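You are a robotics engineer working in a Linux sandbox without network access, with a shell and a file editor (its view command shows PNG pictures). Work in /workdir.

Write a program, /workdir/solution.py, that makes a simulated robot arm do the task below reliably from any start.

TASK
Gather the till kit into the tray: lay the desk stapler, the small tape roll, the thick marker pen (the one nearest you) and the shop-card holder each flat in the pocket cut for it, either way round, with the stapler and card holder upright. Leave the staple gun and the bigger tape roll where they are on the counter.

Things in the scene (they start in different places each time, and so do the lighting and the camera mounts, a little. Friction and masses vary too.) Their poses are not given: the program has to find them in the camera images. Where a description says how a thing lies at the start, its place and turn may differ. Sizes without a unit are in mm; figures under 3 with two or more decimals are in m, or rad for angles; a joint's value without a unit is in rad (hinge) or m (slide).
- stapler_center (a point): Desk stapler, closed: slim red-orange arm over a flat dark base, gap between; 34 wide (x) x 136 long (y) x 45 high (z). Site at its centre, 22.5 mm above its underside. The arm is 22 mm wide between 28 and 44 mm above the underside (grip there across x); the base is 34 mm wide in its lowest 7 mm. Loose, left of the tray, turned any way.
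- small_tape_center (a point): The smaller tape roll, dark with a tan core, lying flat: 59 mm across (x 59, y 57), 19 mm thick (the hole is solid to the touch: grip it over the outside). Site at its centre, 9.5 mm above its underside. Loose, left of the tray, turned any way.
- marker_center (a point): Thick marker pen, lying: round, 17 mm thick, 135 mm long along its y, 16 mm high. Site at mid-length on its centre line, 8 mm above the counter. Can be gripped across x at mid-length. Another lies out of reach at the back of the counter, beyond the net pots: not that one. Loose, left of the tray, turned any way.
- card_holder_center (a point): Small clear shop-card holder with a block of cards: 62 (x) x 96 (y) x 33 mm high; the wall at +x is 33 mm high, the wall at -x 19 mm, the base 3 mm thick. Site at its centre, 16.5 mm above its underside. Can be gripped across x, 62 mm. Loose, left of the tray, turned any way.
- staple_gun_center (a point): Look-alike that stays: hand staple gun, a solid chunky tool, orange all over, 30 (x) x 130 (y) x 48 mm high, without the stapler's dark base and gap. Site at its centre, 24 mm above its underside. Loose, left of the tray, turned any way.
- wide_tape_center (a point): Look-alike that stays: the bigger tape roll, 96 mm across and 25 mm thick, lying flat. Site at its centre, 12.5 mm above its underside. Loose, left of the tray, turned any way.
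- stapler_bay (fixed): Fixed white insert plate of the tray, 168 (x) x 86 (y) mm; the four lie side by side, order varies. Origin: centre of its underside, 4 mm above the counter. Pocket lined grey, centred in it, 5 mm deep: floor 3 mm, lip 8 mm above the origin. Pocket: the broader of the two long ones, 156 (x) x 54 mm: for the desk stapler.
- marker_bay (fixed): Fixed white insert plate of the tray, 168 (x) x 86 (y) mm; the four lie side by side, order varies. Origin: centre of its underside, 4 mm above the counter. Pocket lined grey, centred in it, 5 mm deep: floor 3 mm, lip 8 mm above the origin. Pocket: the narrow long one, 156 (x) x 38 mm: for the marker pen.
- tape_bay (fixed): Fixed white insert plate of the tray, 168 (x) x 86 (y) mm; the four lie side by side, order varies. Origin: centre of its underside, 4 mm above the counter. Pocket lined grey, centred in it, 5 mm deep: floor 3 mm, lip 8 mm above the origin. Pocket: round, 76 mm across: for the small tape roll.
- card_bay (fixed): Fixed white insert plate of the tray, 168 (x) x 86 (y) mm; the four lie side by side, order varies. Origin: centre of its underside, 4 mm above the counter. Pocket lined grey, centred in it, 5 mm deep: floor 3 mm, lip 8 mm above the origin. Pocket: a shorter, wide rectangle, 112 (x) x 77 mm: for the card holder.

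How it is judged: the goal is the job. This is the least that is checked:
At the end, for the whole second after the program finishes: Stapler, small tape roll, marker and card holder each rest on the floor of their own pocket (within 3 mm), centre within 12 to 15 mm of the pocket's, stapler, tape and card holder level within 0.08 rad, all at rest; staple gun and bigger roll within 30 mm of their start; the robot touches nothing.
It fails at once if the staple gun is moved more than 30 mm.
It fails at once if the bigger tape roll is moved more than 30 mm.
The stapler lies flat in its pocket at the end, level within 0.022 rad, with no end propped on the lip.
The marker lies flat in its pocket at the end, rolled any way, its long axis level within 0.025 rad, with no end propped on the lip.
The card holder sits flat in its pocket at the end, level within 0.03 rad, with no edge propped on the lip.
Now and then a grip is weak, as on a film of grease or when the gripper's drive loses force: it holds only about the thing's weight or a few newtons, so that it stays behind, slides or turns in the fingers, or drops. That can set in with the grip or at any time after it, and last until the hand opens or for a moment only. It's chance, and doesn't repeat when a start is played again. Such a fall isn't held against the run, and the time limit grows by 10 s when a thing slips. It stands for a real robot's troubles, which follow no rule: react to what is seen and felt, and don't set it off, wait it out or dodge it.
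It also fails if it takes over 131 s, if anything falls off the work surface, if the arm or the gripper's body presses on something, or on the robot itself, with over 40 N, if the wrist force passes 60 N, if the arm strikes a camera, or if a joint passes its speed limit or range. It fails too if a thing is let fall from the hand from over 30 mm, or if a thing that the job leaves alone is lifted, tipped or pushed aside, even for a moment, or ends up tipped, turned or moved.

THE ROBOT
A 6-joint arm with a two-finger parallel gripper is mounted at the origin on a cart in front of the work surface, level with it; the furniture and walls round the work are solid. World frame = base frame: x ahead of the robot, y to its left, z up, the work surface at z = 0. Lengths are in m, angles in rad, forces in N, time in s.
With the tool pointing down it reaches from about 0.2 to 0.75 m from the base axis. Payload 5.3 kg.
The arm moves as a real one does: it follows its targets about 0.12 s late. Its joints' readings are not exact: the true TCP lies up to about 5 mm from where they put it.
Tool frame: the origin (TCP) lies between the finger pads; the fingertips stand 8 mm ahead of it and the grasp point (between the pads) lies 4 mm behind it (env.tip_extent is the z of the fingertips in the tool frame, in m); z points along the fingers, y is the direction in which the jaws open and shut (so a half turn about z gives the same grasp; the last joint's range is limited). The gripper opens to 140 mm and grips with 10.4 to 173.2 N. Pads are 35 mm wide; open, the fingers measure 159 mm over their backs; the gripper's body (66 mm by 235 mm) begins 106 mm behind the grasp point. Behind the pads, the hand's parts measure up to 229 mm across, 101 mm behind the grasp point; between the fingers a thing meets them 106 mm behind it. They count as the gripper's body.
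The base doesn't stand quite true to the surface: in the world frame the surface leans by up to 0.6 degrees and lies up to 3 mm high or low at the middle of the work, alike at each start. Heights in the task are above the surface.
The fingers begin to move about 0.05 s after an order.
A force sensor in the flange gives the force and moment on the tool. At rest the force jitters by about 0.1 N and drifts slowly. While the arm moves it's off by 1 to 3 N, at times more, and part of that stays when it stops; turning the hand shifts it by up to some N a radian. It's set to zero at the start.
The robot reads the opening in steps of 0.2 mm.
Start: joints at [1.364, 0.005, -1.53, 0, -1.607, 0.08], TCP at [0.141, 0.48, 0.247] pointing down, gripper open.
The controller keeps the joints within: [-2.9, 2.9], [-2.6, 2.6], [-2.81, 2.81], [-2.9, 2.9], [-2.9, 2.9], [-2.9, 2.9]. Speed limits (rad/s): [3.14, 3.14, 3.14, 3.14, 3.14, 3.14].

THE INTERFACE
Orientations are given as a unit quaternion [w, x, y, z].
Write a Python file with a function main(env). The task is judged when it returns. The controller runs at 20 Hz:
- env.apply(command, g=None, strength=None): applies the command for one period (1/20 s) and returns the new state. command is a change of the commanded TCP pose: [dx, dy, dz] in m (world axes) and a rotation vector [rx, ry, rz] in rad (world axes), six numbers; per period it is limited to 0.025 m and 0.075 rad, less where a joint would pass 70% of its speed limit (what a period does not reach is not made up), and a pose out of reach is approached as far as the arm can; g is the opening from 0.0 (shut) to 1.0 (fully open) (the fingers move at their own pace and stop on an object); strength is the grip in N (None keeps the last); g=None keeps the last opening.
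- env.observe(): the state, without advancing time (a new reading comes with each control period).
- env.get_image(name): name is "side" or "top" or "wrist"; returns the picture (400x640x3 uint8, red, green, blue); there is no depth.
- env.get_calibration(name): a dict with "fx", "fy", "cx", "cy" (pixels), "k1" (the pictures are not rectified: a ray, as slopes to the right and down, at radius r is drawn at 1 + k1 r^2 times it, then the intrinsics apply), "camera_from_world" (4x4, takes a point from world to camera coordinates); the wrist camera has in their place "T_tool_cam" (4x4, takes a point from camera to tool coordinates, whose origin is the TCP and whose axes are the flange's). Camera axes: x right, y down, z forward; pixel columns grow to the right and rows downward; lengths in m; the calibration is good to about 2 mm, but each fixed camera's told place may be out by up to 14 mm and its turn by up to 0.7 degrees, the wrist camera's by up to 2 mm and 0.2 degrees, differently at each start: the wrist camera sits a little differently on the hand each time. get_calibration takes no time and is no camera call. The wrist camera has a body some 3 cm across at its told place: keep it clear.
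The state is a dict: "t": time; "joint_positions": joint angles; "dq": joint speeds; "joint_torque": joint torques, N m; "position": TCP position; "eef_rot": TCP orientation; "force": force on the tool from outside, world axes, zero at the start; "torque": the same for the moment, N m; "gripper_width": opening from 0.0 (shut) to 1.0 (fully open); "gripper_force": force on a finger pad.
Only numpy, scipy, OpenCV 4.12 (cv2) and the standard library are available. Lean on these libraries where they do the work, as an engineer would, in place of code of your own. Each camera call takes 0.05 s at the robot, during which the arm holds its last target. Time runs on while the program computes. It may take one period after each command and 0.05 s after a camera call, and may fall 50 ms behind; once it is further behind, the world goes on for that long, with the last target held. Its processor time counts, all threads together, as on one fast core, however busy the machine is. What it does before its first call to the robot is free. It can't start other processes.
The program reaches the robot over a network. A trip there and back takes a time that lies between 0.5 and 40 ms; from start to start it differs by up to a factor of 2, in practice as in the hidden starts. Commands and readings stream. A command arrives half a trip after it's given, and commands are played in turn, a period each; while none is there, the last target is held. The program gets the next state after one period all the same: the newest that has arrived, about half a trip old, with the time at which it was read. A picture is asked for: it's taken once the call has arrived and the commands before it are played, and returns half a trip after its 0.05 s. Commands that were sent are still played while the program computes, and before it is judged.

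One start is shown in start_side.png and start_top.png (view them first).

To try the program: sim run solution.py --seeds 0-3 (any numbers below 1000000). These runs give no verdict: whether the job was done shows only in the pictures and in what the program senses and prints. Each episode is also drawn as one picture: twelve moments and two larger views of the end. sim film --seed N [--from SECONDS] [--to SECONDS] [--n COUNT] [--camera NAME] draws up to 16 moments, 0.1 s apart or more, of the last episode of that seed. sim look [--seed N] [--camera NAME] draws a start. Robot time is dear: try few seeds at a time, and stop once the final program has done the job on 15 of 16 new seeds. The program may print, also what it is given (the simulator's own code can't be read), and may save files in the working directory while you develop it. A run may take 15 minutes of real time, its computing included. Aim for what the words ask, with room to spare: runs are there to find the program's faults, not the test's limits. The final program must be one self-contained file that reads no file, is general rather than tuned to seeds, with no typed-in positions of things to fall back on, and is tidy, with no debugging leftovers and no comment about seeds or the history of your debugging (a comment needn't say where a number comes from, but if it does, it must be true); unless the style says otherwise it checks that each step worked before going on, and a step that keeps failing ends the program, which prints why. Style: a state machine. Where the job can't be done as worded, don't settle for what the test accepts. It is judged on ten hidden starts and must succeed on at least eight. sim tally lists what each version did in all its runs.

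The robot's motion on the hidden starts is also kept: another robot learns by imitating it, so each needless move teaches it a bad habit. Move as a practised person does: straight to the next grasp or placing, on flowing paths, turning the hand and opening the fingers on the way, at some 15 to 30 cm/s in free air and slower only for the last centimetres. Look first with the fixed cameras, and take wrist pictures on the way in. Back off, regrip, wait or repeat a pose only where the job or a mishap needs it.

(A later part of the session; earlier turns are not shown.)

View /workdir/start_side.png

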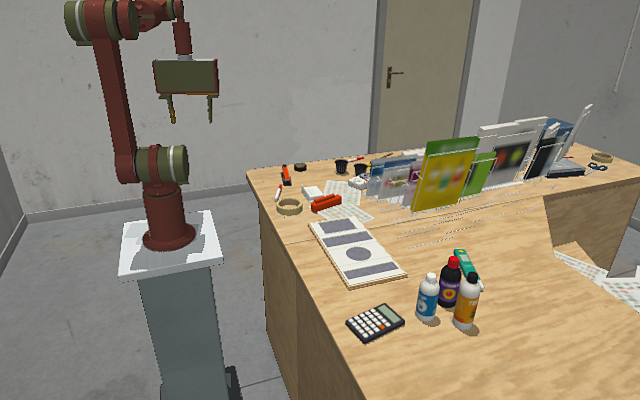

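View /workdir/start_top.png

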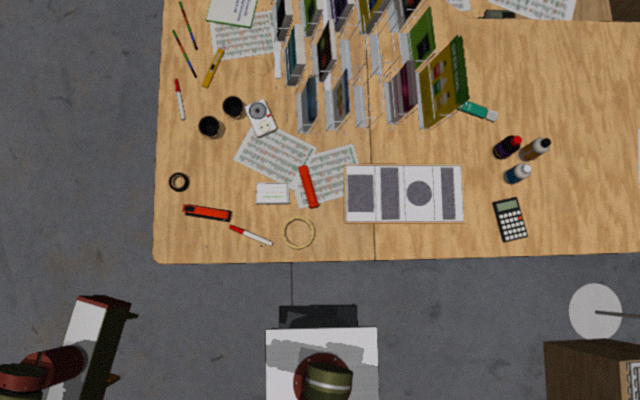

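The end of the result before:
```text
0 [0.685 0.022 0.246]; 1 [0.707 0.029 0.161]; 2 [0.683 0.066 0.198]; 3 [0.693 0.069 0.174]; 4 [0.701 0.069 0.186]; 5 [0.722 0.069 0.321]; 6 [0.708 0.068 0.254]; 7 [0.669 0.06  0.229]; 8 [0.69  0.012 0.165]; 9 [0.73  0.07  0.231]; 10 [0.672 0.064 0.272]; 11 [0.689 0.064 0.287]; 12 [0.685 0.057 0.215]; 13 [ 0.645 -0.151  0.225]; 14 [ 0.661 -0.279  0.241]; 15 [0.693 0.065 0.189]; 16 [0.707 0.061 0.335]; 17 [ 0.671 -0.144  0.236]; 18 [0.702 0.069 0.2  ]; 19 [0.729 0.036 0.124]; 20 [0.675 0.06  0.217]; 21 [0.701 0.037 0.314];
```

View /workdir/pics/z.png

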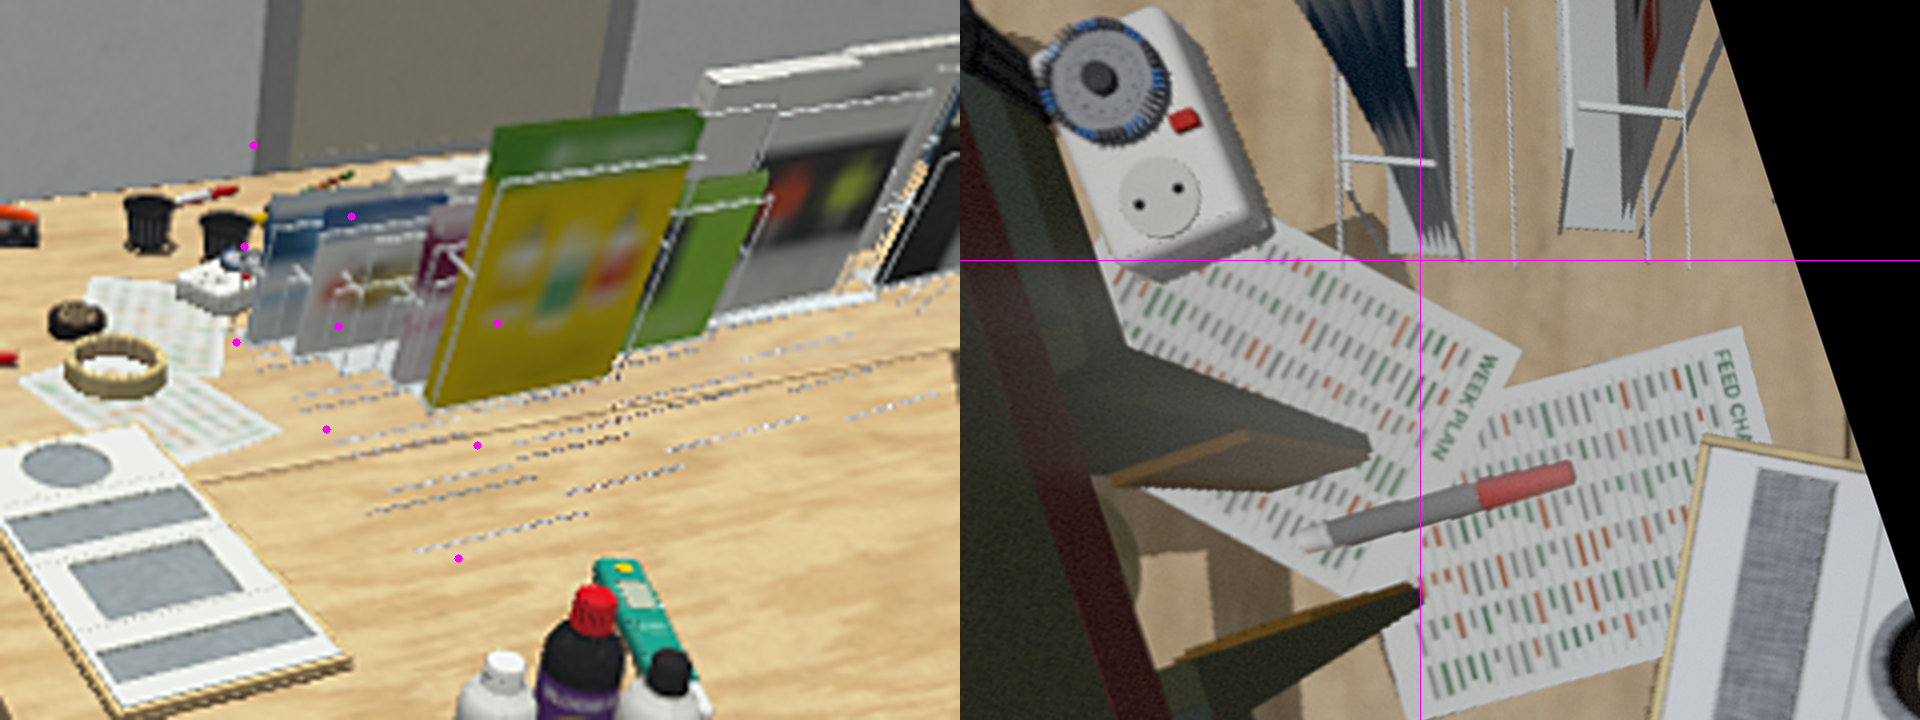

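```bash
cd /workdir; cat solution.py | sed -n 1,420p
```

```bash
cd /workdir; cat solution.py | sed -n '421,$p'
```

```text
"""Gather the till kit into its tray.

The top camera finds everything roughly. Wrist pictures taken on the way in then fix each
grasp and each placing by fitting 3-D outline models. A state machine (class Job) runs the work.

Poses are 4x4 matrices in the counter frame: the world frame tilted so that the counter is z = 0.
A thing's own frame has its origin under its centre and x along its length, so that a hand
with the same yaw closes across it.
"""
import copy
import itertools
import time
from dataclasses import dataclass
from enum import Enum, auto

import cv2
import numpy as np
from scipy.optimize import linear_sum_assignment
from scipy.spatial.transform import Rotation

cv2.setNumThreads(1)

MM = 1e-3
PERIOD = 0.05
REACH = 0.80
MAX_OPENING = 140 * MM
FINGER_WIDTH, FINGER_THICKNESS, FINGER_TIP = 35 * MM, 9.5 * MM, 8 * MM
POCKET_FLOOR, POCKET_LIP = 7 * MM, 12 * MM
BAY_LENGTH, BAY_PITCH = 168 * MM, 86 * MM

GRIP_FORCE = 22                 # N; low enough that a thing slides before the wrist is overloaded
TOUCH_FORCE = 6                 # N
TRAVEL_HEIGHT, HOVER_HEIGHT = 0.125, 0.075      # of the TCP with the hand empty
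TRAVEL_SPEED, LIFT_SPEED, SINK_SPEED = 0.28, 0.19, 0.12
GRASP_SPEED, LANDING_SPEED, FEELING_SPEED = 0.04, 0.022, 0.012
TURN_SPEED = 1.1
CARRY_CLEARANCE = 21 * MM
LEAST_MARGIN = 1 * MM           # to the pocket's lip, for a thing to count as seated
MAX_TRIES = 6
HIDDEN_CREDIT = 0.35            # what a model point out of view counts for in a fit

# The base's fixed lean against the counter, measured by touching it with the fingertips.
COUNTER_SLOPE = (0.0022, 0.0100)
WORLD_FROM_COUNTER = np.eye(4)
WORLD_FROM_COUNTER[:3, :3] = Rotation.from_rotvec([COUNTER_SLOPE[1], -COUNTER_SLOPE[0], 0]).as_matrix()
COUNTER_FROM_WORLD = np.linalg.inv(WORLD_FROM_COUNTER)


# ---------------------------------------------------------------- geometry

def pose(x=0.0, y=0.0, z=0.0, yaw=0.0, pitch=0.0, roll=0.0):
    matrix = np.eye(4)
    matrix[:3, :3] = Rotation.from_euler("ZYX", [yaw, pitch, roll]).as_matrix()
    matrix[:3, 3] = x, y, z
    return matrix


def yaw_of(matrix):
    return np.arctan2(matrix[1, 0], matrix[0, 0])


def moved(matrix, points):
    return points @ matrix[:3, :3].T + matrix[:3, 3]


def wrap(angle, period=2 * np.pi):
    return (angle + period / 2) % period - period / 2


def ramp(value, zero_at, one_at):
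    return np.clip((value - zero_at) / (one_at - zero_at), 0, 1)


def box(xs, ys, zs):
    """Corners, in m, of a box whose extents are given in mm."""
    return np.array(list(itertools.product(xs, ys, zs)), float) * MM


def slab(length, width, *heights):
    return box((-length / 2, length / 2), (-width / 2, width / 2), heights)


def drum(diameter, *heights):
    """Points on the rims of an upright cylinder (sizes in mm)."""
    turn = np.linspace(0, 2 * np.pi, 24, endpoint=False)
    return np.array([(diameter / 2 * np.cos(a), diameter / 2 * np.sin(a), z)
                     for z in heights for a in turn]) * MM


def rod(axis_height, *sections):
    """Points on a round body lying along x, from (x, diameter) sections in mm."""
    turn = np.linspace(0, 2 * np.pi, 12, endpoint=False)
    return np.array([(x, d / 2 * np.cos(a), axis_height + d / 2 * np.sin(a))
                     for x, d in sections for a in turn]) * MM


def hull(points):
    return cv2.convexHull(np.float32(points[:, :2]))[:, 0]


def gap(points_a, points_b):
    """Distance, seen from above, between the convex hulls of two point sets (negative: overlap)."""
    differences = (hull(points_a)[:, None] - hull(points_b)[None]).reshape(-1, 2)
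    return -cv2.pointPolygonTest(hull(differences / MM), (0.0, 0.0), True) * MM


# ---------------------------------------------------------------- models

@dataclass
class Cue:
    """Something a picture shows of a thing, in one colour channel.

    rim:   the channel is higher just inside the silhouette of `points` than just outside
    edge:  the channel steps, either way, across that silhouette
    patch: the channel is high all over that silhouette
    """
    kind: str
    channel: str
    points: np.ndarray
    weight: float = 1.0


@dataclass
class Model:
    name: str
    body: np.ndarray            # points whose hull bounds the thing
    cues: list
    template: list              # (channel, shape, weight) areas, for the search from above
    close_template: list = None     # takes its place in wrist pictures, where the hand casts shadows
    turn: float = 2 * np.pi     # the range of yaws that look different
    least_score: float = 0.5    # of a fit that is believed
    least_seen: float = 0.7     # a fit with less of the model in view is marked down
    mistaken: np.ndarray = None     # the other way round, which looks much the same from afar
    grip_width: float = 0.0
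    grip_height: float = 0.0    # of the TCP above the thing's underside
    pocket: np.ndarray = None   # the pocket's lip, about the bay's centre
    foot: np.ndarray = None     # what has to be inside the lip for the thing to lie flat

    @property
    def height(self):
        return self.body[:, 2].max()


def contrast(channel, inner, outer, weight=1.0):
    """Template areas that ask for more of a channel in `inner` than in the band around it."""
    return [(channel, (inner, None), weight), (channel, (outer, inner), -weight)]


def area(channel, shape, weight=1.0):
    return [(channel, (shape, None), weight)]


LIP = POCKET_LIP / MM
STAPLER_ARM = np.vstack([box((x,), (-10.5, 10.5), (30, top)) for x, top in ((-64, 36), (21, 45), (66, 44))])
STAPLER_PAD = box((30.5, 59), (-7.5, 7.5), (44.5,))
MARKER_CAP = rod(8, (24, 16), (67.5, 12))
MARKER_BARREL = rod(8, (-67.5, 10), (-55, 16), (24, 16))
CARD_TITLE = box((-34, 26), (9, 15.5), (21,))
CARD_BLOCK = slab(88, 56, 21)

STAPLER = Model(
    "stapler", slab(136, 34, 0, 45),
    [Cue("rim", "red", STAPLER_ARM, 2), Cue("rim", "dark", STAPLER_PAD),
     Cue("rim", "solid", np.vstack([slab(133, 32, 0, 7), STAPLER_ARM])),
     Cue("patch", "red", box((-55, 20), (-7, 7), (40,)), 0.5), Cue("patch", "dark", STAPLER_PAD, 0.5)],
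    area("red", box((-62, 24), (-10, 10), (0,))) + area("dark", STAPLER_PAD, 0.8)
    + [("red", (slab(160, 52, 0), slab(140, 34, 0)), -1)],
    grip_width=22 * MM, grip_height=30 * MM, pocket=slab(156, 54, LIP), foot=slab(136, 34, 0))
MARKER = Model(
    "marker", np.vstack([MARKER_CAP, MARKER_BARREL]),
    [Cue("rim", "red", MARKER_CAP, 2), Cue("edge", "light", MARKER_BARREL),
     Cue("rim", "pale", MARKER_BARREL, 0.5), Cue("patch", "pale", box((-60, 20), (-4, 4), (14,)), 0.5),
     Cue("patch", "plain", box((-60, 18), (-2, 2), (15,))),
     Cue("patch", "red", box((28, 64), (-4, 4), (14,)), 0.5)],
    contrast("red", box((25, 67), (-7, 7), (0,)), box((10, 82), (-20, 20), (0,)))
    + contrast("white", box((-65, 22), (-6, 6), (0,)), box((-65, 22), (-18, 18), (0,))),
    mistaken=pose(x=91.5 * MM, yaw=np.pi),
    grip_width=16 * MM, grip_height=11.5 * MM, pocket=slab(156, 38, LIP), foot=slab(135, 8, 0))
TAPE = Model(
    "small tape roll", drum(58, 0, 19),
    [Cue("rim", "dark", drum(56, 0, 19), 2), Cue("rim", "undark", drum(39.5, 19))],
    [("dark", (drum(57, 0), drum(40, 0)), 1), ("dark", (drum(80, 0), drum(66, 0)), -0.7)]
    + area("dark", drum(28, 0), -0.5),
    turn=0, grip_width=57 * MM, grip_height=15 * MM, pocket=drum(76, LIP), foot=drum(58, 0))
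CARD_HOLDER = Model(
    "card holder", np.vstack([box((-48, 48), (-31,), (0, 19)), box((-48, 48), (31,), (0, 33))]),
    [Cue("edge", "light", box((-48, 48), (29.5, 31), (0, 33))),
     Cue("edge", "light", box((-48, 48), (-31, -29.5), (0, 19))),
     Cue("edge", "light", CARD_BLOCK),
     Cue("rim", "pale", np.vstack([slab(96, 62, 0), CARD_BLOCK, box((-48, 48), (31,), (33,))])),
     Cue("rim", "green", CARD_TITLE), Cue("patch", "green", CARD_TITLE, 0.5),
     Cue("patch", "pale", CARD_BLOCK, 0.5), Cue("patch", "plain", box((31, 40), (-24, 24), (21,)), 0.5)],
    contrast("white", slab(86, 54, 0), slab(120, 86, 0)) + area("pale", slab(86, 54, 0), 0.5),
    close_template=contrast("green", CARD_TITLE, box((-44, 44), (-24, 28), (0,)))
    + area("pale", slab(86, 54, 0), 0.3) + area("plain", slab(86, 54, 0), 0.5),
    least_score=0.42, mistaken=pose(yaw=np.pi),
    grip_width=62 * MM, grip_height=16 * MM, pocket=slab(112, 77, LIP), foot=slab(96, 62, 0))
STAPLE_GUN = Model(
    "staple gun", slab(130, 30, 0, 48),
    [Cue("rim", "red", slab(128, 28, 0, 38)), Cue("patch", "red", slab(115, 20, 38))],
    contrast("red", slab(126, 26, 0), slab(150, 54, 0)), turn=np.pi)
WIDE_TAPE = Model(
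    "bigger tape roll", drum(96, 0, 25),
    [Cue("edge", "light", drum(96, 25)), Cue("edge", "light", drum(78, 25)),
     Cue("rim", "yellow", drum(96, 0, 25))],
    [("yellow", (drum(95, 0), drum(80, 0)), 1), ("yellow", (drum(116, 0), drum(102, 0)), -0.5),
     ("yellow", (drum(72, 0), drum(58, 0)), -0.5)],
    turn=0, least_score=0.25)
KIT = (STAPLER, MARKER, TAPE, CARD_HOLDER)
BAY_OFFSETS = (np.arange(4) - 1.5) * BAY_PITCH


def tray_model(offsets=None):
    """The tray, with each kit thing's pocket at the y given in `offsets`; without them, in any order."""
    plates = slab(BAY_LENGTH / MM, 4 * BAY_PITCH / MM, 0, LIP)
    template = contrast("pale", plates, slab(210, 386, 0))
    for y in BAY_OFFSETS:
        template += area("white", slab(60, 30, 0) + (0, y, 0), -0.25)
    for y in (-168, -86, 0, 86, 168):
        template += area("white", slab(160, 8, 0) + (0, y * MM, 0), 0.2)
    cues = [Cue("rim", "shade", model.pocket + (0, offsets[model.name], 0)) for model in KIT] if offsets else []
    return Model("tray", slab(180, 356, 0, 14), cues, template, turn=np.pi, least_score=0.3, least_seen=0.3)


# ---------------------------------------------------------------- vision

class Picture:
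    """A camera image with its place in the counter frame, split into colour channels."""

    def __init__(self, image, calibration, camera_pose, between_steps=lambda: None):
        self.image, self.between_steps = image, between_steps
        self.focal = np.array([calibration["fx"], calibration["fy"]])
        self.centre = np.array([calibration["cx"], calibration["cy"]])
        self.k1 = calibration["k1"]
        self.camera_pose = camera_pose
        self.camera_from_counter = np.linalg.inv(camera_pose)
        self.hidden = np.zeros(image.shape[:2], np.uint8)
        self.channels = {}

    def project(self, points):
        local = moved(self.camera_from_counter, points)
        slope = local[..., :2] / np.maximum(local[..., 2:], 0.01)
        radius2 = np.minimum((slope ** 2).sum(-1, keepdims=True), 2.5)
        return slope * (1 + self.k1 * radius2) * self.focal + self.centre

    def pixel_size(self, point):
        return moved(self.camera_from_counter, point)[2] / self.focal[0]

    def around(self, points, margin):
        """The part of the picture near some points: quicker to work on, and with a mask of its own."""
        pixels = self.project(points)
        border = margin / self.pixel_size(points.mean(0)) + 8
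        size = np.array(self.image.shape[1::-1])
        low = np.int32(np.clip(pixels.min(0) - border, 0, size - 8))
        high = np.int32(np.clip(pixels.max(0) + border, low + 8, size))
        window = np.s_[low[1]:high[1], low[0]:high[0]]
        part = copy.copy(self)
        part.image, part.hidden = self.image[window], self.hidden[window].copy()
        part.centre, part.channels = self.centre - low, {}
        return part

    def hide(self, points, margin=2):
        """Ignore the part of the picture that a convex body covers."""
        outline = np.int32(np.round(hull(self.project(points))))
        cv2.fillConvexPoly(self.hidden, outline, 1)
        cv2.polylines(self.hidden, [outline], True, 1, 2 * margin)
        for values in self.channels.values():
            values[self.hidden > 0] = np.nan

    def channel(self, name):
        if name not in self.channels:
            values = np.float32(self._compute(name))
            values[self.hidden > 0] = np.nan
            self.channels[name] = values
        return self.channels[name]

    def _compute(self, name):
        r, g, b = cv2.split(cv2.GaussianBlur(np.float32(self.image), (3, 3), 0.7))
        total = r + g + b + 30
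        if name == "red":
            return ramp((r - g) / total, 0.13, 0.33)
        if name == "dark":
            return ramp(np.maximum(r, b), 90, 40) * (1 - self.channel("red"))
        if name == "undark":
            return 1 - self.channel("dark")
        if name == "solid":
            return np.maximum(self.channel("red"), self.channel("dark"))
        if name == "pale":
            return ramp(b / (r + 3), 0.66, 0.88) * ramp(total, 120, 180)
        if name == "green":
            return ramp(cv2.blur((2 * g - r - b) / total, (5, 5)), 0.02, 0.09) * (g > 0.97 * r)
        if name == "yellow":
            return ramp((g - 0.6 * r - 0.4 * b) / total, -0.03, 0.04) * (1 - self.channel("pale"))
        if name == "light":
            return 2.5 * np.log(total)
        if name == "shade":
            return -1.5 * np.log(total)
        if name == "plain":
            print_marks = cv2.morphologyEx(np.log(total), cv2.MORPH_BLACKHAT, np.ones((7, 7)))
            return ramp(cv2.dilate(print_marks, np.ones((3, 3))), 0.1, 0.03)
        if name == "white":
            pale = b[self.channel("pale") > 0.8]
            level = np.percentile(pale, 98) if pale.size else 255
            return ramp(b, 0.5 * level, level) ** 2
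        raise KeyError(name)

    def sample(self, name, u, v):
        return cv2.remap(self.channel(name), u, v, cv2.INTER_LINEAR,
                         borderMode=cv2.BORDER_CONSTANT, borderValue=np.nan)


def cue_samples(picture, cue, placed):
    """Points of a cue in the thing's frame and, along a silhouette, its outward normals in the picture."""
    pixels = picture.project(moved(placed, cue.points))
    order = cv2.convexHull(np.float32(pixels), returnPoints=False)[:, 0]
    loop = np.append(order, order[0])
    corners, steps = cue.points[loop], np.diff(pixels[loop], axis=0)
    lengths = np.linalg.norm(steps, axis=1) + 1e-9
    # Short sides get more than their share of points: they alone fix a long thing lengthwise.
    along = np.append(0, np.cumsum(np.minimum(lengths, 0.25 * lengths.sum())))
    count = 16 if cue.kind == "patch" else 36
    at = (np.arange(count) + 0.5) / count * along[-1]
    points = np.stack([np.interp(at, along, corners[:, i]) for i in range(3)], axis=1)
    if cue.kind == "patch":
        middle = cue.points.mean(0)
        return middle + (points - middle) * np.resize([0.85, 0.4], count)[:, None], None
    tangents = (steps / lengths[:, None])[np.searchsorted(along, at) - 1]
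    return points, np.stack([tangents[:, 1], -tangents[:, 0]], axis=1)


def score_shifts(picture, model, placed, axes, shifts):
    """How well the model matches for each small shift of its pose, and the share of it in view."""
    nudges = [placed @ pose(**{axis: MM}) for axis in axes]
    shifts = np.float32(shifts)
    scores, seen = np.zeros(len(shifts)), np.zeros(len(shifts))
    for cue in model.cues:
        points, normals = cue_samples(picture, cue, placed)
        pixels = picture.project(moved(placed, points))
        slopes = np.float32([(picture.project(moved(nudge, points)) - pixels) / MM for nudge in nudges])
        u, v = (np.float32(pixels[:, i]) + shifts @ slopes[..., i] for i in range(2))
        if normals is None:
            match = picture.sample(cue.channel, u, v)
            hidden = np.isnan(match)
            match = np.fmax(match, 0)
        else:
            du, dv = np.float32(1.2 * normals.T)
            step = picture.sample(cue.channel, u - du, v - dv) - picture.sample(cue.channel, u + du, v + dv)
            hidden = np.isnan(step)
            step = np.fmax(np.abs(step) if cue.kind == "edge" else step, 0)
            match = 1.4 * step / (step + 0.5)
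        scores += cue.weight * match.mean(1)
        seen += cue.weight * (1 - hidden.mean(1))
        picture.between_steps()
    total = sum(cue.weight for cue in model.cues)
    return scores / total, seen / total


def fit(picture, model, guess, **spans):
    """Best pose within +-spans (x, y, z, yaw, pitch, in the thing's frame) of a guess, and its score."""
    if model.turn == 0:
        spans.pop("yaw", None)
    axes = list(spans)
    pixel = picture.pixel_size(guess[:3, 3])
    arm = np.abs(model.body[:, :2]).max()
    per_pixel = {"x": pixel, "y": pixel, "z": 2.5 * pixel, "yaw": pixel / arm, "pitch": 2.5 * pixel / arm}
    steps = np.array([2 * per_pixel[axis] for axis in axes])
    counts = np.ceil(np.array(list(spans.values())) / steps)
    best = guess
    for _ in range(4):
        grid = np.stack(np.meshgrid(*[np.arange(-n, n + 1) for n in counts]), -1).reshape(-1, len(axes))
        scores, seen = score_shifts(picture, model, best, axes, grid * steps)
        top = np.argmax(scores - HIDDEN_CREDIT * seen)
        best = best @ pose(**dict(zip(axes, grid[top] * steps)))
        steps, counts = steps / 2, np.full(len(axes), 2)
    return best, scores[top] / max(seen[top], model.least_seen)


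class PlanView:
    """A picture redrawn from straight above, for finding things wherever they lie."""
    CELL = 3 * MM

    def __init__(self, picture, low, high, close_up=False):
        self.picture, self.low, self.close_up = picture, np.array(low), close_up
        self.xy = np.stack(np.meshgrid(*[np.arange(a, b, self.CELL) for a, b in zip(low, high)]), -1)
        self.allowed = np.linalg.norm(self.xy, axis=-1) < REACH

    def layer(self, channel, height):
        pixels = np.float32(self.picture.project(np.dstack([self.xy, np.full(self.xy.shape[:2], height)])))
        return np.nan_to_num(self.picture.sample(channel, pixels[..., 0], pixels[..., 1]))

    def exclude(self, points):
        """Rule out a body that is known to be something else."""
        mask = np.zeros(self.allowed.shape, np.uint8)
        cv2.fillConvexPoly(mask, np.int32(np.round((hull(points) - self.low) / self.CELL)), 1)
        self.allowed &= mask == 0
        self.picture.hide(points, margin=1)

    def kernels(self, template):
        """A template drawn as one square kernel per channel."""
        half = int(max(np.linalg.norm(shape[:, :2], axis=1).max() for _, (shape, _), _ in template) / self.CELL) + 2
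        kernels = {}
        for channel, shapes, weight in template:
            mask = np.zeros((4 * (2 * half + 1),) * 2, np.float32)
            for shape, value in zip(shapes, (1, 0)):
                if shape is not None:
                    cv2.fillConvexPoly(mask, np.int32(np.round(4 * (hull(shape) / self.CELL + half) + 1.5)), value)
            mask = cv2.resize(mask, None, fx=0.25, fy=0.25, interpolation=cv2.INTER_AREA)
            kernels[channel] = kernels.get(channel, 0) + weight * mask / mask.sum()
        return kernels, half

    def candidates(self, model, count, yaw_step):
        """The few (match, pose) pairs at which a model's template matches best."""
        kernels, half = self.kernels((self.close_up and model.close_template) or model.template)
        layers = {channel: self.layer(channel, 0.8 * model.height) for channel in kernels}
        yaws = np.arange(0, max(model.turn, yaw_step), yaw_step)
        matches = []
        for yaw in yaws:
            turn = cv2.getRotationMatrix2D((half, half), -np.degrees(yaw), 1)
            matches.append(sum(cv2.filter2D(layers[channel], -1, cv2.warpAffine(kernel, turn, kernel.shape))
                               for channel, kernel in kernels.items()))
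```

```text
        matches = np.array(matches)
        peak = np.where(self.allowed, matches.max(0), -np.inf)
        found = []
        for _ in range(count):
            cell = np.unravel_index(np.argmax(peak), peak.shape)
            found.append((peak[cell], pose(*self.xy[cell], yaw=yaws[matches[:, cell[0], cell[1]].argmax()])))
            peak[np.linalg.norm(self.xy - self.xy[cell], axis=-1) < 30 * MM] = -np.inf
        return found

    def find(self, model, count, settle=lambda guess: guess):
        """The model's best pose among `count` candidates, and its score. `settle` sets a guess's height."""
        results = []
        for match, guess in self.candidates(model, count, np.radians(10)):
            placed, score = fit(self.picture, model, settle(guess), x=10 * MM, y=10 * MM, yaw=0.12)
            results.append(((0.2 if self.close_up else 1.5) * match + score, placed, score))
        return max(results, key=lambda result: result[0])[1:]


def find_tray(picture, view):
    """The tray's pose, its model with the pockets in their order, their offsets, and the fit's score."""
    _, placed = view.candidates(tray_model(), 1, np.radians(4))[0]
    placed = pose(*placed[:2, 3], yaw=wrap(yaw_of(placed), np.pi))
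    matches = np.zeros((len(KIT), len(BAY_OFFSETS)))
    for (i, model), (j, y) in itertools.product(enumerate(KIT), enumerate(BAY_OFFSETS)):
        pocket = Model("pocket", model.pocket, [Cue("rim", "shade", model.pocket)], [])
        matches[i, j] = fit(picture, pocket, placed @ pose(y=y), x=5 * MM, y=5 * MM)[1]
    offsets = {model.name: BAY_OFFSETS[j] for model, j in zip(KIT, linear_sum_assignment(-matches)[1])}
    tray = tray_model(offsets)
    placed, score = fit(picture, tray, placed, x=8 * MM, y=8 * MM, yaw=0.06)
    return placed, tray, offsets, score


# ---------------------------------------------------------------- the arm

class Dropped(Exception):
    """The fingers have closed on nothing while they should be holding a thing."""


class GaveUp(Exception):
    """A step keeps failing."""


@dataclass
class Stroke:
    """A displacement with smooth speed ramps. Strokes overlap in time and add up to a flowing path."""
    change: np.ndarray
    start: float
    duration: float
    ramp_time: float

    @property
    def end(self):
        return self.start + self.duration

    def done(self, now):
        def ramped(t):
            u = np.clip(t / self.ramp_time, 0, 1)
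            return self.ramp_time * (u ** 3 - u ** 4 / 2) + max(t - self.ramp_time, 0)
        elapsed, braking = min(now - self.start, self.duration), self.duration - self.ramp_time
        return (ramped(elapsed) - ramped(elapsed - braking)) / braking


class Arm:
    """Moves the downward-pointing hand in (x, y, z, yaw) and takes wrist pictures."""
    PICTURE_AGE = 0.055         # s by which a picture is older than the state that follows it

    def __init__(self, env):
        self.env = env
        self.calibration = env.get_calibration("wrist")
        self.state = env.observe()
        self.sent = self.tool_pose()
        self.command = np.append(self.sent[:3, 3], yaw_of(self.sent))
        self.goal = self.command.copy()
        self.strokes, self.clock = [], 0.0
        self.velocity = np.zeros(4)
        self.opening = MAX_OPENING
        self.empty_below = None     # while holding: the width that means the thing is gone
        self.grip_faltered = False
        self.last_step = time.process_time()

    def tool_pose(self, state=None):
        state = state or self.state
        matrix = pose(*state["position"])
        matrix[:3, :3] = Rotation.from_quat(state["eef_rot"], scalar_first=True).as_matrix()
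        return COUNTER_FROM_WORLD @ matrix

    @property
    def width(self):
        return self.state["gripper_width"] * MAX_OPENING

    @property
    def arrival(self):
        return max([stroke.end for stroke in self.strokes], default=self.clock)

    def move(self, speed, start=0.0, **target):
        """Add a stroke, beginning now or at `start`, that changes some of x, y, z and yaw."""
        goal = np.array([target.get(axis, now) for axis, now in zip(("x", "y", "z", "yaw"), self.goal)])
        change, self.goal = goal - self.goal, goal
        distance, turn = np.linalg.norm(change[:3]), abs(change[3])
        ramp_time = np.clip(np.sqrt(max(distance / 0.8, turn / 3.0)), 0.2, 0.45)
        duration = ramp_time + max(distance / speed, turn / TURN_SPEED, ramp_time)
        self.strokes.append(Stroke(change, max(start, self.clock), duration, ramp_time))
        return self.strokes[-1]

    def brake(self):
        """Drop the planned strokes and slow down smoothly."""
        ramp_time = 0.25
        change = self.velocity * ramp_time
        self.strokes = [Stroke(change, self.clock - ramp_time, 2 * ramp_time, ramp_time)]   # its second half
        self.goal = self.command + change / 2

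    def stop_here(self):
        """Drop the planned strokes and hold the height at which the hand has touched."""
        self.strokes = []
        self.goal = self.command.copy()
        self.goal[2] = self.tool_pose()[2, 3]

    def step(self):
        self.clock += PERIOD
        self.strokes = [s for s in self.strokes if s.end > self.clock + 1e-9]
        command = self.goal - sum(s.change * (1 - s.done(self.clock)) for s in self.strokes)
        self.velocity, self.command = (command - self.command) / PERIOD, command
        wanted = pose(*command, roll=np.pi)
        shift = wanted[:3, 3] - self.sent[:3, 3]
        turn = Rotation.from_matrix(wanted[:3, :3] @ self.sent[:3, :3].T).as_rotvec()
        self.sent = wanted
        to_world = WORLD_FROM_COUNTER[:3, :3]
        self.state = self.env.apply([*(to_world @ shift), *(to_world @ turn)],
                                    g=self.opening / MAX_OPENING, strength=GRIP_FORCE)
        self.last_step = time.process_time()
        if self.empty_below is not None:
            self.grip_faltered |= self.state["gripper_force"] < 0.8 * GRIP_FORCE
            if self.width < self.empty_below:
                self.empty_below = None
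                raise Dropped

    def keep_moving(self):
        """Called between slices of image work, so that the arm doesn't stall meanwhile."""
        if time.process_time() - self.last_step > 0.6 * PERIOD:
            self.step()

    def run(self, until):
        while self.clock < until - 1e-9:
            self.step()

    def wait_for(self, condition, timeout):
        deadline = self.clock + timeout
        while not condition() and self.clock < deadline:
            self.step()
        return condition()

    def descend(self, z, start, slow_for, slow_speed):
        """Come down to z, the last part slowly. Stops on a touch; returns how far short it stopped."""
        if self.goal[2] > z + slow_for:
            fast = self.move(LIFT_SPEED, start, z=z + slow_for)
            start = fast.end - fast.ramp_time * 0.8
        self.move(slow_speed, start, z=z)
        forces = [self.state["force"][2]]
        end = self.arrival + 2 * PERIOD
        while self.clock < end:
            self.step()
            forces.append(self.state["force"][2])
            if forces[-1] - min(forces[-8:]) > TOUCH_FORCE and self.tool_pose()[2, 3] < z + 0.05:
                self.stop_here()
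                return self.goal[2] - z
        return 0.0

    def look(self):
        """A wrist picture with the hand masked out, and the hand's pose when it was taken."""
        before = self.state
        image = self.env.get_image("wrist")
        self.state = self.env.observe()
        self.last_step = time.process_time() - 0.4 * PERIOD
        first, last = self.tool_pose(before), self.tool_pose()
        share = np.clip(1 - self.PICTURE_AGE / max(self.state["t"] - before["t"], PERIOD), 0, 1)
        tool = pose(*(first[:3, 3] + share * (last[:3, 3] - first[:3, 3])))
        tool[:3, :3] = Rotation.from_matrix([first[:3, :3], last[:3, :3]]).mean([1 - share, share]).as_matrix()
        picture = Picture(image, self.calibration, tool @ self.calibration["T_tool_cam"], self.keep_moving)
        for finger in fingers(self.width, self.width, (-0.105, FINGER_TIP)):
            picture.hide(moved(tool, finger))
        for side in (-1, 1):
            picture.hide(moved(tool, box((-33, 33), (side * self.width / 2 / MM, side * 118), (-110, -125))))
        picture.hide(moved(tool, box((-33, 33), (-118, 118), (-120, -150))))
        return picture, tool


def fingers(narrowest, widest, heights=(0,)):
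    """The two boxes that the fingers sweep between two openings."""
    across = np.array([narrowest / 2, widest / 2 + FINGER_THICKNESS])
    return [np.array(list(itertools.product((-FINGER_WIDTH / 2, FINGER_WIDTH / 2), side * across, heights)))
            for side in (-1, 1)]


# ---------------------------------------------------------------- the job

@dataclass(eq=False)
class Thing:
    model: Model
    pose: np.ndarray
    doubt: float = 32 * MM      # how far from `pose` it may really be
    rough: bool = True          # seen by the top camera only
    seated: bool = False
    tries: int = 0

    @property
    def body(self):
        return moved(self.pose, self.model.body)


@dataclass
class Grasp:
    place: dict                 # x, y and yaw of the hand
    room: float                 # between the closed fingers' backs and the nearest other thing
    opening: float
    cost: float


class State(Enum):
    SURVEY = auto()
    CHOOSE = auto()
    REACH = auto()
    GRIP = auto()
    CARRY = auto()
    PLACE = auto()
    CHECK = auto()
    SEARCH = auto()
    DONE = auto()


class Job:
    """The state machine: each state is a method that returns the next state."""

    def __init__(self, env):
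        self.env = env
        self.arm = None
        self.tray, self.bay_offsets = None, {}
        self.things, self.kit = [], []
        self.thing = None           # the one being worked on
        self.in_hand = None         # its pose in the tool frame
        self.sure_of_height = True

    def run(self):
        state = State.SURVEY
        while state is not State.DONE:
            try:
                state = getattr(self, state.name.lower())()
            except Dropped:
                self.report("has slipped out of the fingers")
                self.thing.pose = self.arm.tool_pose() @ self.in_hand
                self.arm.brake()
                state = State.SEARCH

    def report(self, text):
        print(f"{self.arm.state['t']:5.1f} s: the {self.thing.model.name} {text}")

    # ---- what is known of the scene

    def others(self, thing):
        return [other for other in self.things if other is not thing]

    def bay(self, model):
        return self.tray.pose @ pose(y=self.bay_offsets[model.name])

    def ground(self, points):
        """Height of the highest surface (counter, pocket floor or tray) under some points."""
        if gap(points, self.tray.body) > 0:
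            return 0.0
        in_pocket = any(self.margin_in_pocket(points, model) > 0 for model in KIT)
        return POCKET_FLOOR if in_pocket else POCKET_LIP

    def margin_in_pocket(self, points, model):
        lip = hull(moved(self.bay(model), model.pocket) / MM)
        return min(cv2.pointPolygonTest(lip, (float(x), float(y)), True) for x, y in hull(points / MM)) * MM

    def laid_down(self, model, placed):
        """A pose made level and set at the height of what lies under it."""
        level = pose(*placed[:2, 3], yaw=yaw_of(placed))
        if gap(level[None, :3, 3], self.tray.body) < 0:
            # Outside a pocket it may lie on the plates or lean half into one.
            level[2, 3] = (POCKET_FLOOR + self.ground(moved(level, model.foot))) / 2
        return level

    def margin(self, thing):
        return self.margin_in_pocket(moved(thing.pose, thing.model.foot), thing.model)

    def correct_rough_things(self, shift):
        """The top camera's error is much the same for everything it saw."""
        for thing in self.things + [self.tray]:
            if thing.rough:
                thing.pose = pose(*shift) @ thing.pose
                thing.doubt = 20 * MM

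    def see(self, picture, thing, covers=(), either_way=False):
        """Update a resting thing's pose from a wrist picture. False if it isn't where expected."""
        model, guesses, results = thing.model, [thing.pose], []
        if either_way and model.mistaken is not None:
            guesses.append(thing.pose @ model.mistaken)
        part = picture.around(np.vstack([moved(guess, model.body) for guess in guesses]), 1.5 * thing.doubt)
        for points in covers:
            part.hide(points)
        for guess in guesses:
            turn = 0.05 if thing is self.tray else 0.1
            results.append((*fit(part, model, guess, x=thing.doubt, y=thing.doubt, yaw=turn), guess))
        placed, score, guess = max(results, key=lambda result: result[1])
        if score < model.least_score:
            return False
        if thing.rough:
            self.correct_rough_things(placed[:2, 3] - guess[:2, 3])
        thing.pose, thing.doubt, thing.rough = placed, 10 * MM, False
        return True

    def see_tray(self, picture, *covers):
        return self.see(picture, self.tray, [*covers, *(t.body for t in self.others(self.thing) if t.seated)])

    def see_in_hand(self, picture, tool):
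        """Update the held thing's pose in the hand."""
        model, expected = self.thing.model, tool @ self.in_hand
        part = picture.around(moved(expected, model.body), 35 * MM)
        placed, score = fit(part, model, expected, x=3 * MM, y=3 * MM)
        slid, slid_score = fit(part, model, placed, x=24 * MM, z=16 * MM, pitch=0.35)
        movement = np.linalg.norm(moved(slid, model.body) - moved(expected, model.body), axis=1).max()
        if slid_score > max(score + 0.12, model.least_score) and movement > 9 * MM:
            self.report("has shifted in the fingers")
            self.in_hand, self.sure_of_height = np.linalg.inv(tool) @ slid, False
        elif score > model.least_score:
            self.in_hand[1, 3] = (np.linalg.inv(tool) @ placed)[1, 3]     # takes up the camera mount's error
        else:
            self.report("can't be made out in the fingers")
            self.sure_of_height = False

    # ---- planning

    def plan_grasp(self, thing):
        """The grasp that leaves the fingers room, is central and needs the least turning."""
        model, now, over_tray = thing.model, self.arm.goal[3], yaw_of(self.tray.pose)
        if model.turn:
            yaws = wrap(yaw_of(thing.pose), np.pi) + np.pi * np.arange(-1, 2)
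            shifts = model.body[:, 0].max() * np.array([0, -0.2, 0.2, -0.4, 0.4])
        else:
            yaws, shifts = over_tray + np.radians(np.arange(-90, 91, 15)), [0.0]
        near = [other.body for other in self.others(thing) if gap(other.body, thing.body) < 40 * MM]
        options = []
        for yaw, shift in itertools.product(yaws[np.abs(yaws - np.arctan2(*thing.pose[1::-1, 3])) < 2.6], shifts):
            place = dict(zip("xy", moved(thing.pose, np.array([shift, 0, 0]))), yaw=yaw)
            room = min([gap(moved(pose(**place), finger), body) for body in near
                        for finger in fingers(model.grip_width, model.grip_width)], default=1.0)
            turning = abs(yaw - now) + 1.5 * abs(yaw - over_tray)
            cost = 0.1 * turning + 100 * max(20 * MM - room, 0) + 60 * abs(shift)
            options.append(Grasp(place, room, model.grip_width + 2 * np.clip(room / 2, 4 * MM, 12 * MM), cost))
        return min(options, key=lambda grasp: grasp.cost)

    def corridor(self, thing):
        """What the thing and the fingers sweep, seen from above, on the straight way to the pocket."""
        start, end, width = thing.pose, self.bay(thing.model), thing.model.grip_width
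        way, turn = end[:2, 3] - start[:2, 3], wrap(yaw_of(end) - yaw_of(start), np.pi)
        shape = np.vstack([thing.model.body, *fingers(width, width)])
        return hull(np.vstack([moved(pose(*(start[:2, 3] + s * way), yaw=yaw_of(start) + s * turn), shape)
                               for s in np.linspace(0, 1, 5)]))

    @staticmethod
    def height_to_clear(corridor, body):
        """How high a carried thing's underside has to be to pass a body: low, so that a drop is harmless."""
        top = body[:, 2].max() if gap(corridor, body) < 12 * MM else 0.0
        return max(top, POCKET_LIP) + CARRY_CLEARANCE

    def plan_order(self):
        """Sort the kit so that things are free to grip and can be carried low, starting nearby."""
        height, crowding = {}, {}
        for thing in self.kit:
            corridor, width = self.corridor(thing), thing.model.grip_width
            for other in self.others(thing):
                height[thing, other, False] = self.height_to_clear(corridor, other.body)
                room = min(gap(moved(thing.pose, finger), other.body) for finger in fingers(width, width))
                crowding[thing, other] = max(20 * MM - room, 0) if thing.model.turn else 0.0
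                if other in self.kit:
                    seated = moved(self.bay(other.model) @ pose(z=POCKET_FLOOR), other.model.body)
                    height[thing, other, True] = self.height_to_clear(corridor, seated)

        def cost(order):
            total = np.linalg.norm(order[0].pose[:2, 3] - self.arm.goal[:2])
            for i, thing in enumerate(order):
                topples = thing.model.height > 30 * MM
                total += (20 if topples else 8) * max(height[thing, o, o in order[:i]] for o in self.others(thing))
                total += 100 * max([crowding[thing, other] for other in order[i + 1:]], default=0.0)
            return total

        self.kit = min(itertools.permutations(self.kit), key=cost)

    def over_pocket(self):
        """Where the hand has to be (x, y, yaw) for the held thing to be centred over its pocket."""
        bay = self.bay(self.thing.model)
        yaw = self.arm.goal[3]
        if self.thing.model.turn:
            yaw = yaw_of(bay)
        centre = moved(pose(yaw=yaw, roll=np.pi) @ self.in_hand, self.thing.model.foot).mean(0)
        return dict(x=bay[0, 3] - centre[0], y=bay[1, 3] - centre[1], yaw=yaw)

    # ---- states

    def survey(self):
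        """Find the tray, the kit and the look-alikes with the top camera."""
        calibration = self.env.get_calibration("top")
        camera = COUNTER_FROM_WORLD @ np.linalg.inv(calibration["camera_from_world"])
        for _ in range(3):
            missing = self.read_top_picture(Picture(self.env.get_image("top"), calibration, camera))
            if not missing:
                self.kit = [thing for thing in self.things if thing.model.pocket is not None]
                self.arm = Arm(self.env)
                self.plan_order()
                return State.CHOOSE
        raise GaveUp(f"the top camera doesn't show the {missing}")

    def read_top_picture(self, picture):
        """Fill in the scene; returns the name of anything that can't be found."""
        placed, model, self.bay_offsets, score = find_tray(picture, PlanView(picture, (0.25, -0.6), (REACH, 0.4)))
        if score < model.least_score:
            return model.name
        self.tray, self.things = Thing(model, placed), []
        view = PlanView(picture, (0.25, placed[1, 3] + 0.1), (REACH, 0.6))
        view.exclude(self.tray.body)
        for model in (STAPLER, STAPLE_GUN, MARKER, TAPE, CARD_HOLDER, WIDE_TAPE):
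            placed, score = view.find(model, 3)
            if score < 0.7 * model.least_score:     # the wrist camera confirms each thing before it is gripped
                return model.name
            self.things.append(Thing(model, placed))
            view.exclude(self.things[-1].body)
        return None

    def choose(self):
        """Take the next thing that isn't in its pocket, or finish."""
        self.thing = next((thing for thing in self.kit if not thing.seated), None)
        if self.thing is None:
            self.arm.run(self.arm.arrival)
            return State.DONE
        return State.REACH

    def reach(self):
        """Travel to the thing, fix its pose from a picture on the way in, and come down around it."""
        arm, thing = self.arm, self.thing
        thing.tries += 1
        if thing.tries > MAX_TRIES:
            raise GaveUp(f"the {thing.model.name} isn't in its pocket after {MAX_TRIES} tries")
        grasp = self.plan_grasp(thing)
        travel = arm.move(TRAVEL_SPEED, z=TRAVEL_HEIGHT, **grasp.place)
        arm.opening = grasp.opening
        arm.move(SINK_SPEED, travel.end - 0.35, z=HOVER_HEIGHT)
        arm.run(travel.end - 0.1)
        if not self.see(arm.look()[0], thing, either_way=thing.rough):
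            self.report("isn't where it was expected")
            return State.SEARCH
        if self.margin(thing) > LEAST_MARGIN:
            return State.SEARCH
        grasp = self.plan_grasp(thing)
        if np.hypot(grasp.place["x"] - arm.goal[0], grasp.place["y"] - arm.goal[1]) > 40 * MM:
            return State.REACH
        arm.opening = grasp.opening
        correction = arm.move(TRAVEL_SPEED, **grasp.place)
        swept = [moved(pose(**grasp.place), finger) for finger in fingers(thing.model.grip_width, grasp.opening)]
        height = max(thing.pose[2, 3] + thing.model.grip_height,
                     *(self.ground(finger) + FINGER_TIP + MM for finger in swept))
        slowly = (45 * MM, LANDING_SPEED) if grasp.room < 6 * MM else (8 * MM, GRASP_SPEED)
        if arm.descend(height, correction.end - 0.35, *slowly) > 2.5 * MM:
            self.report("can't be reached: the fingers have touched something")
            return State.SEARCH
        return State.GRIP

    def grip(self):
        """Close the fingers and check that they have stopped at the thing's width."""
        arm, thing = self.arm, self.thing
        arm.opening = 0.0
        arm.wait_for(lambda: arm.state["gripper_force"] > 0.6 * GRIP_FORCE, 0.8)
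        if abs(arm.width - thing.model.grip_width) > 5 * MM:
            self.report(f"isn't gripped properly: the fingers are {arm.width / MM:.0f} mm apart")
            arm.opening = min(arm.width + 16 * MM, MAX_OPENING)
            arm.wait_for(lambda: arm.width > arm.opening - 6 * MM, 0.6)
            return State.SEARCH
        # Closing has centred the thing between the pads and squared it to them.
        found = np.linalg.inv(arm.tool_pose()) @ thing.pose
        facing = np.pi * round(yaw_of(found) / np.pi) if thing.model.turn else 0.0
        self.in_hand = pose(found[0, 3], 0, found[2, 3], yaw=facing, roll=np.pi)
        self.sure_of_height = thing.tries == 1 or gap(thing.body, self.tray.body) > 0
        arm.empty_below, arm.grip_faltered = thing.model.grip_width - 8 * MM, False
        return State.CARRY

    def carry(self):
        """Lift, travel to the pocket, and look at the pocket and the held thing on the way in."""
        arm, thing = self.arm, self.thing
        corridor = self.corridor(thing)
        underside = max(self.height_to_clear(corridor, other.body) for other in self.others(thing))
        lift = arm.move(LIFT_SPEED, z=underside + self.in_hand[2, 3])
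        target = self.over_pocket()
        if not thing.model.turn:
            target["yaw"] = np.clip(arm.goal[3], *(yaw_of(self.tray.pose) + np.array([-0.3, 0.3])))
        travel = arm.move(TRAVEL_SPEED, lift.start + 0.45 * lift.duration, **target)
        # A picture taken at speed can't be timed well enough to fix the tray: the first one comes later.
        arm.run(max(travel.end - (0.05 if self.tray.rough else 0.45), lift.end))
        picture, tool = arm.look()
        self.see_in_hand(picture, tool)
        for _ in range(3):
            if not self.tray.rough or self.see_tray(picture, moved(tool @ self.in_hand, thing.model.body)):
                return State.PLACE
            picture, tool = arm.look()
        raise GaveUp("the wrist camera doesn't show the tray")

    def place(self):
        """Lower the thing on to the pocket's floor and let go."""
        arm, thing = self.arm, self.thing
        arm.move(TRAVEL_SPEED, **self.over_pocket())
        below_tcp = moved(self.in_hand, thing.model.foot)[:, 2].max()
        lowest = POCKET_LIP + FINGER_TIP + 0.3 * MM
        if self.sure_of_height and not arm.grip_faltered:
            arm.descend(max(POCKET_FLOOR + below_tcp, lowest), arm.arrival - 0.35, 8 * MM, LANDING_SPEED)
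        else:
            height = max(POCKET_FLOOR + thing.model.grip_height - 2 * MM, lowest)
            feel_from = POCKET_FLOOR + max(below_tcp, thing.model.grip_height) + 10 * MM
            arm.descend(height, arm.arrival - 0.2, feel_from - height, FEELING_SPEED)
        arm.empty_below = None
        held_at = arm.width
        arm.opening = held_at + 15 * MM
        if not arm.wait_for(lambda: arm.width > held_at + 5 * MM, 2.0):
            raise GaveUp("the fingers don't open")
        resting = arm.tool_pose() @ self.in_hand
        thing.pose, thing.doubt = pose(*resting[:2, 3], POCKET_FLOOR, yaw_of(resting)), 14 * MM
        return State.CHECK

    def check(self):
        """Rise, and see on the way up that the thing lies inside its pocket's lip."""
        arm, thing = self.arm, self.thing
        rise = arm.move(LIFT_SPEED, z=TRAVEL_HEIGHT)
        arm.run(rise.start + 0.6 * rise.duration)
        picture, _ = arm.look()
        if not (self.see_tray(picture, thing.body) and self.see(picture, thing)):
            self.report("isn't seen in its pocket")
            return State.SEARCH
        return self.judge()

    def judge(self):
        thing = self.thing
        margin = self.margin(thing)
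        thing.seated = margin > LEAST_MARGIN
        if thing.seated:
            self.report(f"is in its pocket, {margin / MM:.0f} mm clear of the lip")
            return State.CHOOSE
        self.report("lies outside its pocket and will be picked up again")
        thing.pose = self.laid_down(thing.model, thing.pose)
        return State.REACH

    def search(self):
        """Find a lost thing from above, first close by and then from higher up."""
        arm, thing = self.arm, self.thing
        spot = thing.pose[:2, 3].copy()
        if arm.opening == 0:
            arm.opening = thing.model.grip_width + 24 * MM
        for height, radius in ((TRAVEL_HEIGHT, 0.16), (0.22, 0.35), (0.3, 0.45)):
            arm.move(LIFT_SPEED, z=height)
            arm.run(arm.arrival + 0.1)
            picture, _ = arm.look()
            if gap(spot[None], self.tray.body) < 0.1:
                self.review_tray(picture)
            view = PlanView(picture, spot - radius, spot + radius, close_up=True)
            for other in self.others(thing):
                view.exclude(other.body)
            placed, _ = view.find(thing.model, 6, lambda guess: self.laid_down(thing.model, guess))
            thing.pose, thing.rough, thing.doubt = self.laid_down(thing.model, placed), False, 12 * MM
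            if self.see(picture, thing, either_way=True):
                return self.judge()
        raise GaveUp(f"the {thing.model.name} can't be found lying the right way up")

    def review_tray(self, picture):
        """After a mishap near the tray: anything no longer seen in its pocket has to be visited again."""
        self.see_tray(picture)
        for other in self.others(self.thing):
            if other.seated and gap(other.body, self.thing.body) < 60 * MM:
                other.seated = self.see(picture, other) and self.margin(other) > LEAST_MARGIN


def main(env):
    try:
        Job(env).run()
    except GaveUp as reason:
        print(f"Stopped: {reason}.")
    else:
        print("The kit is in the tray.")
```

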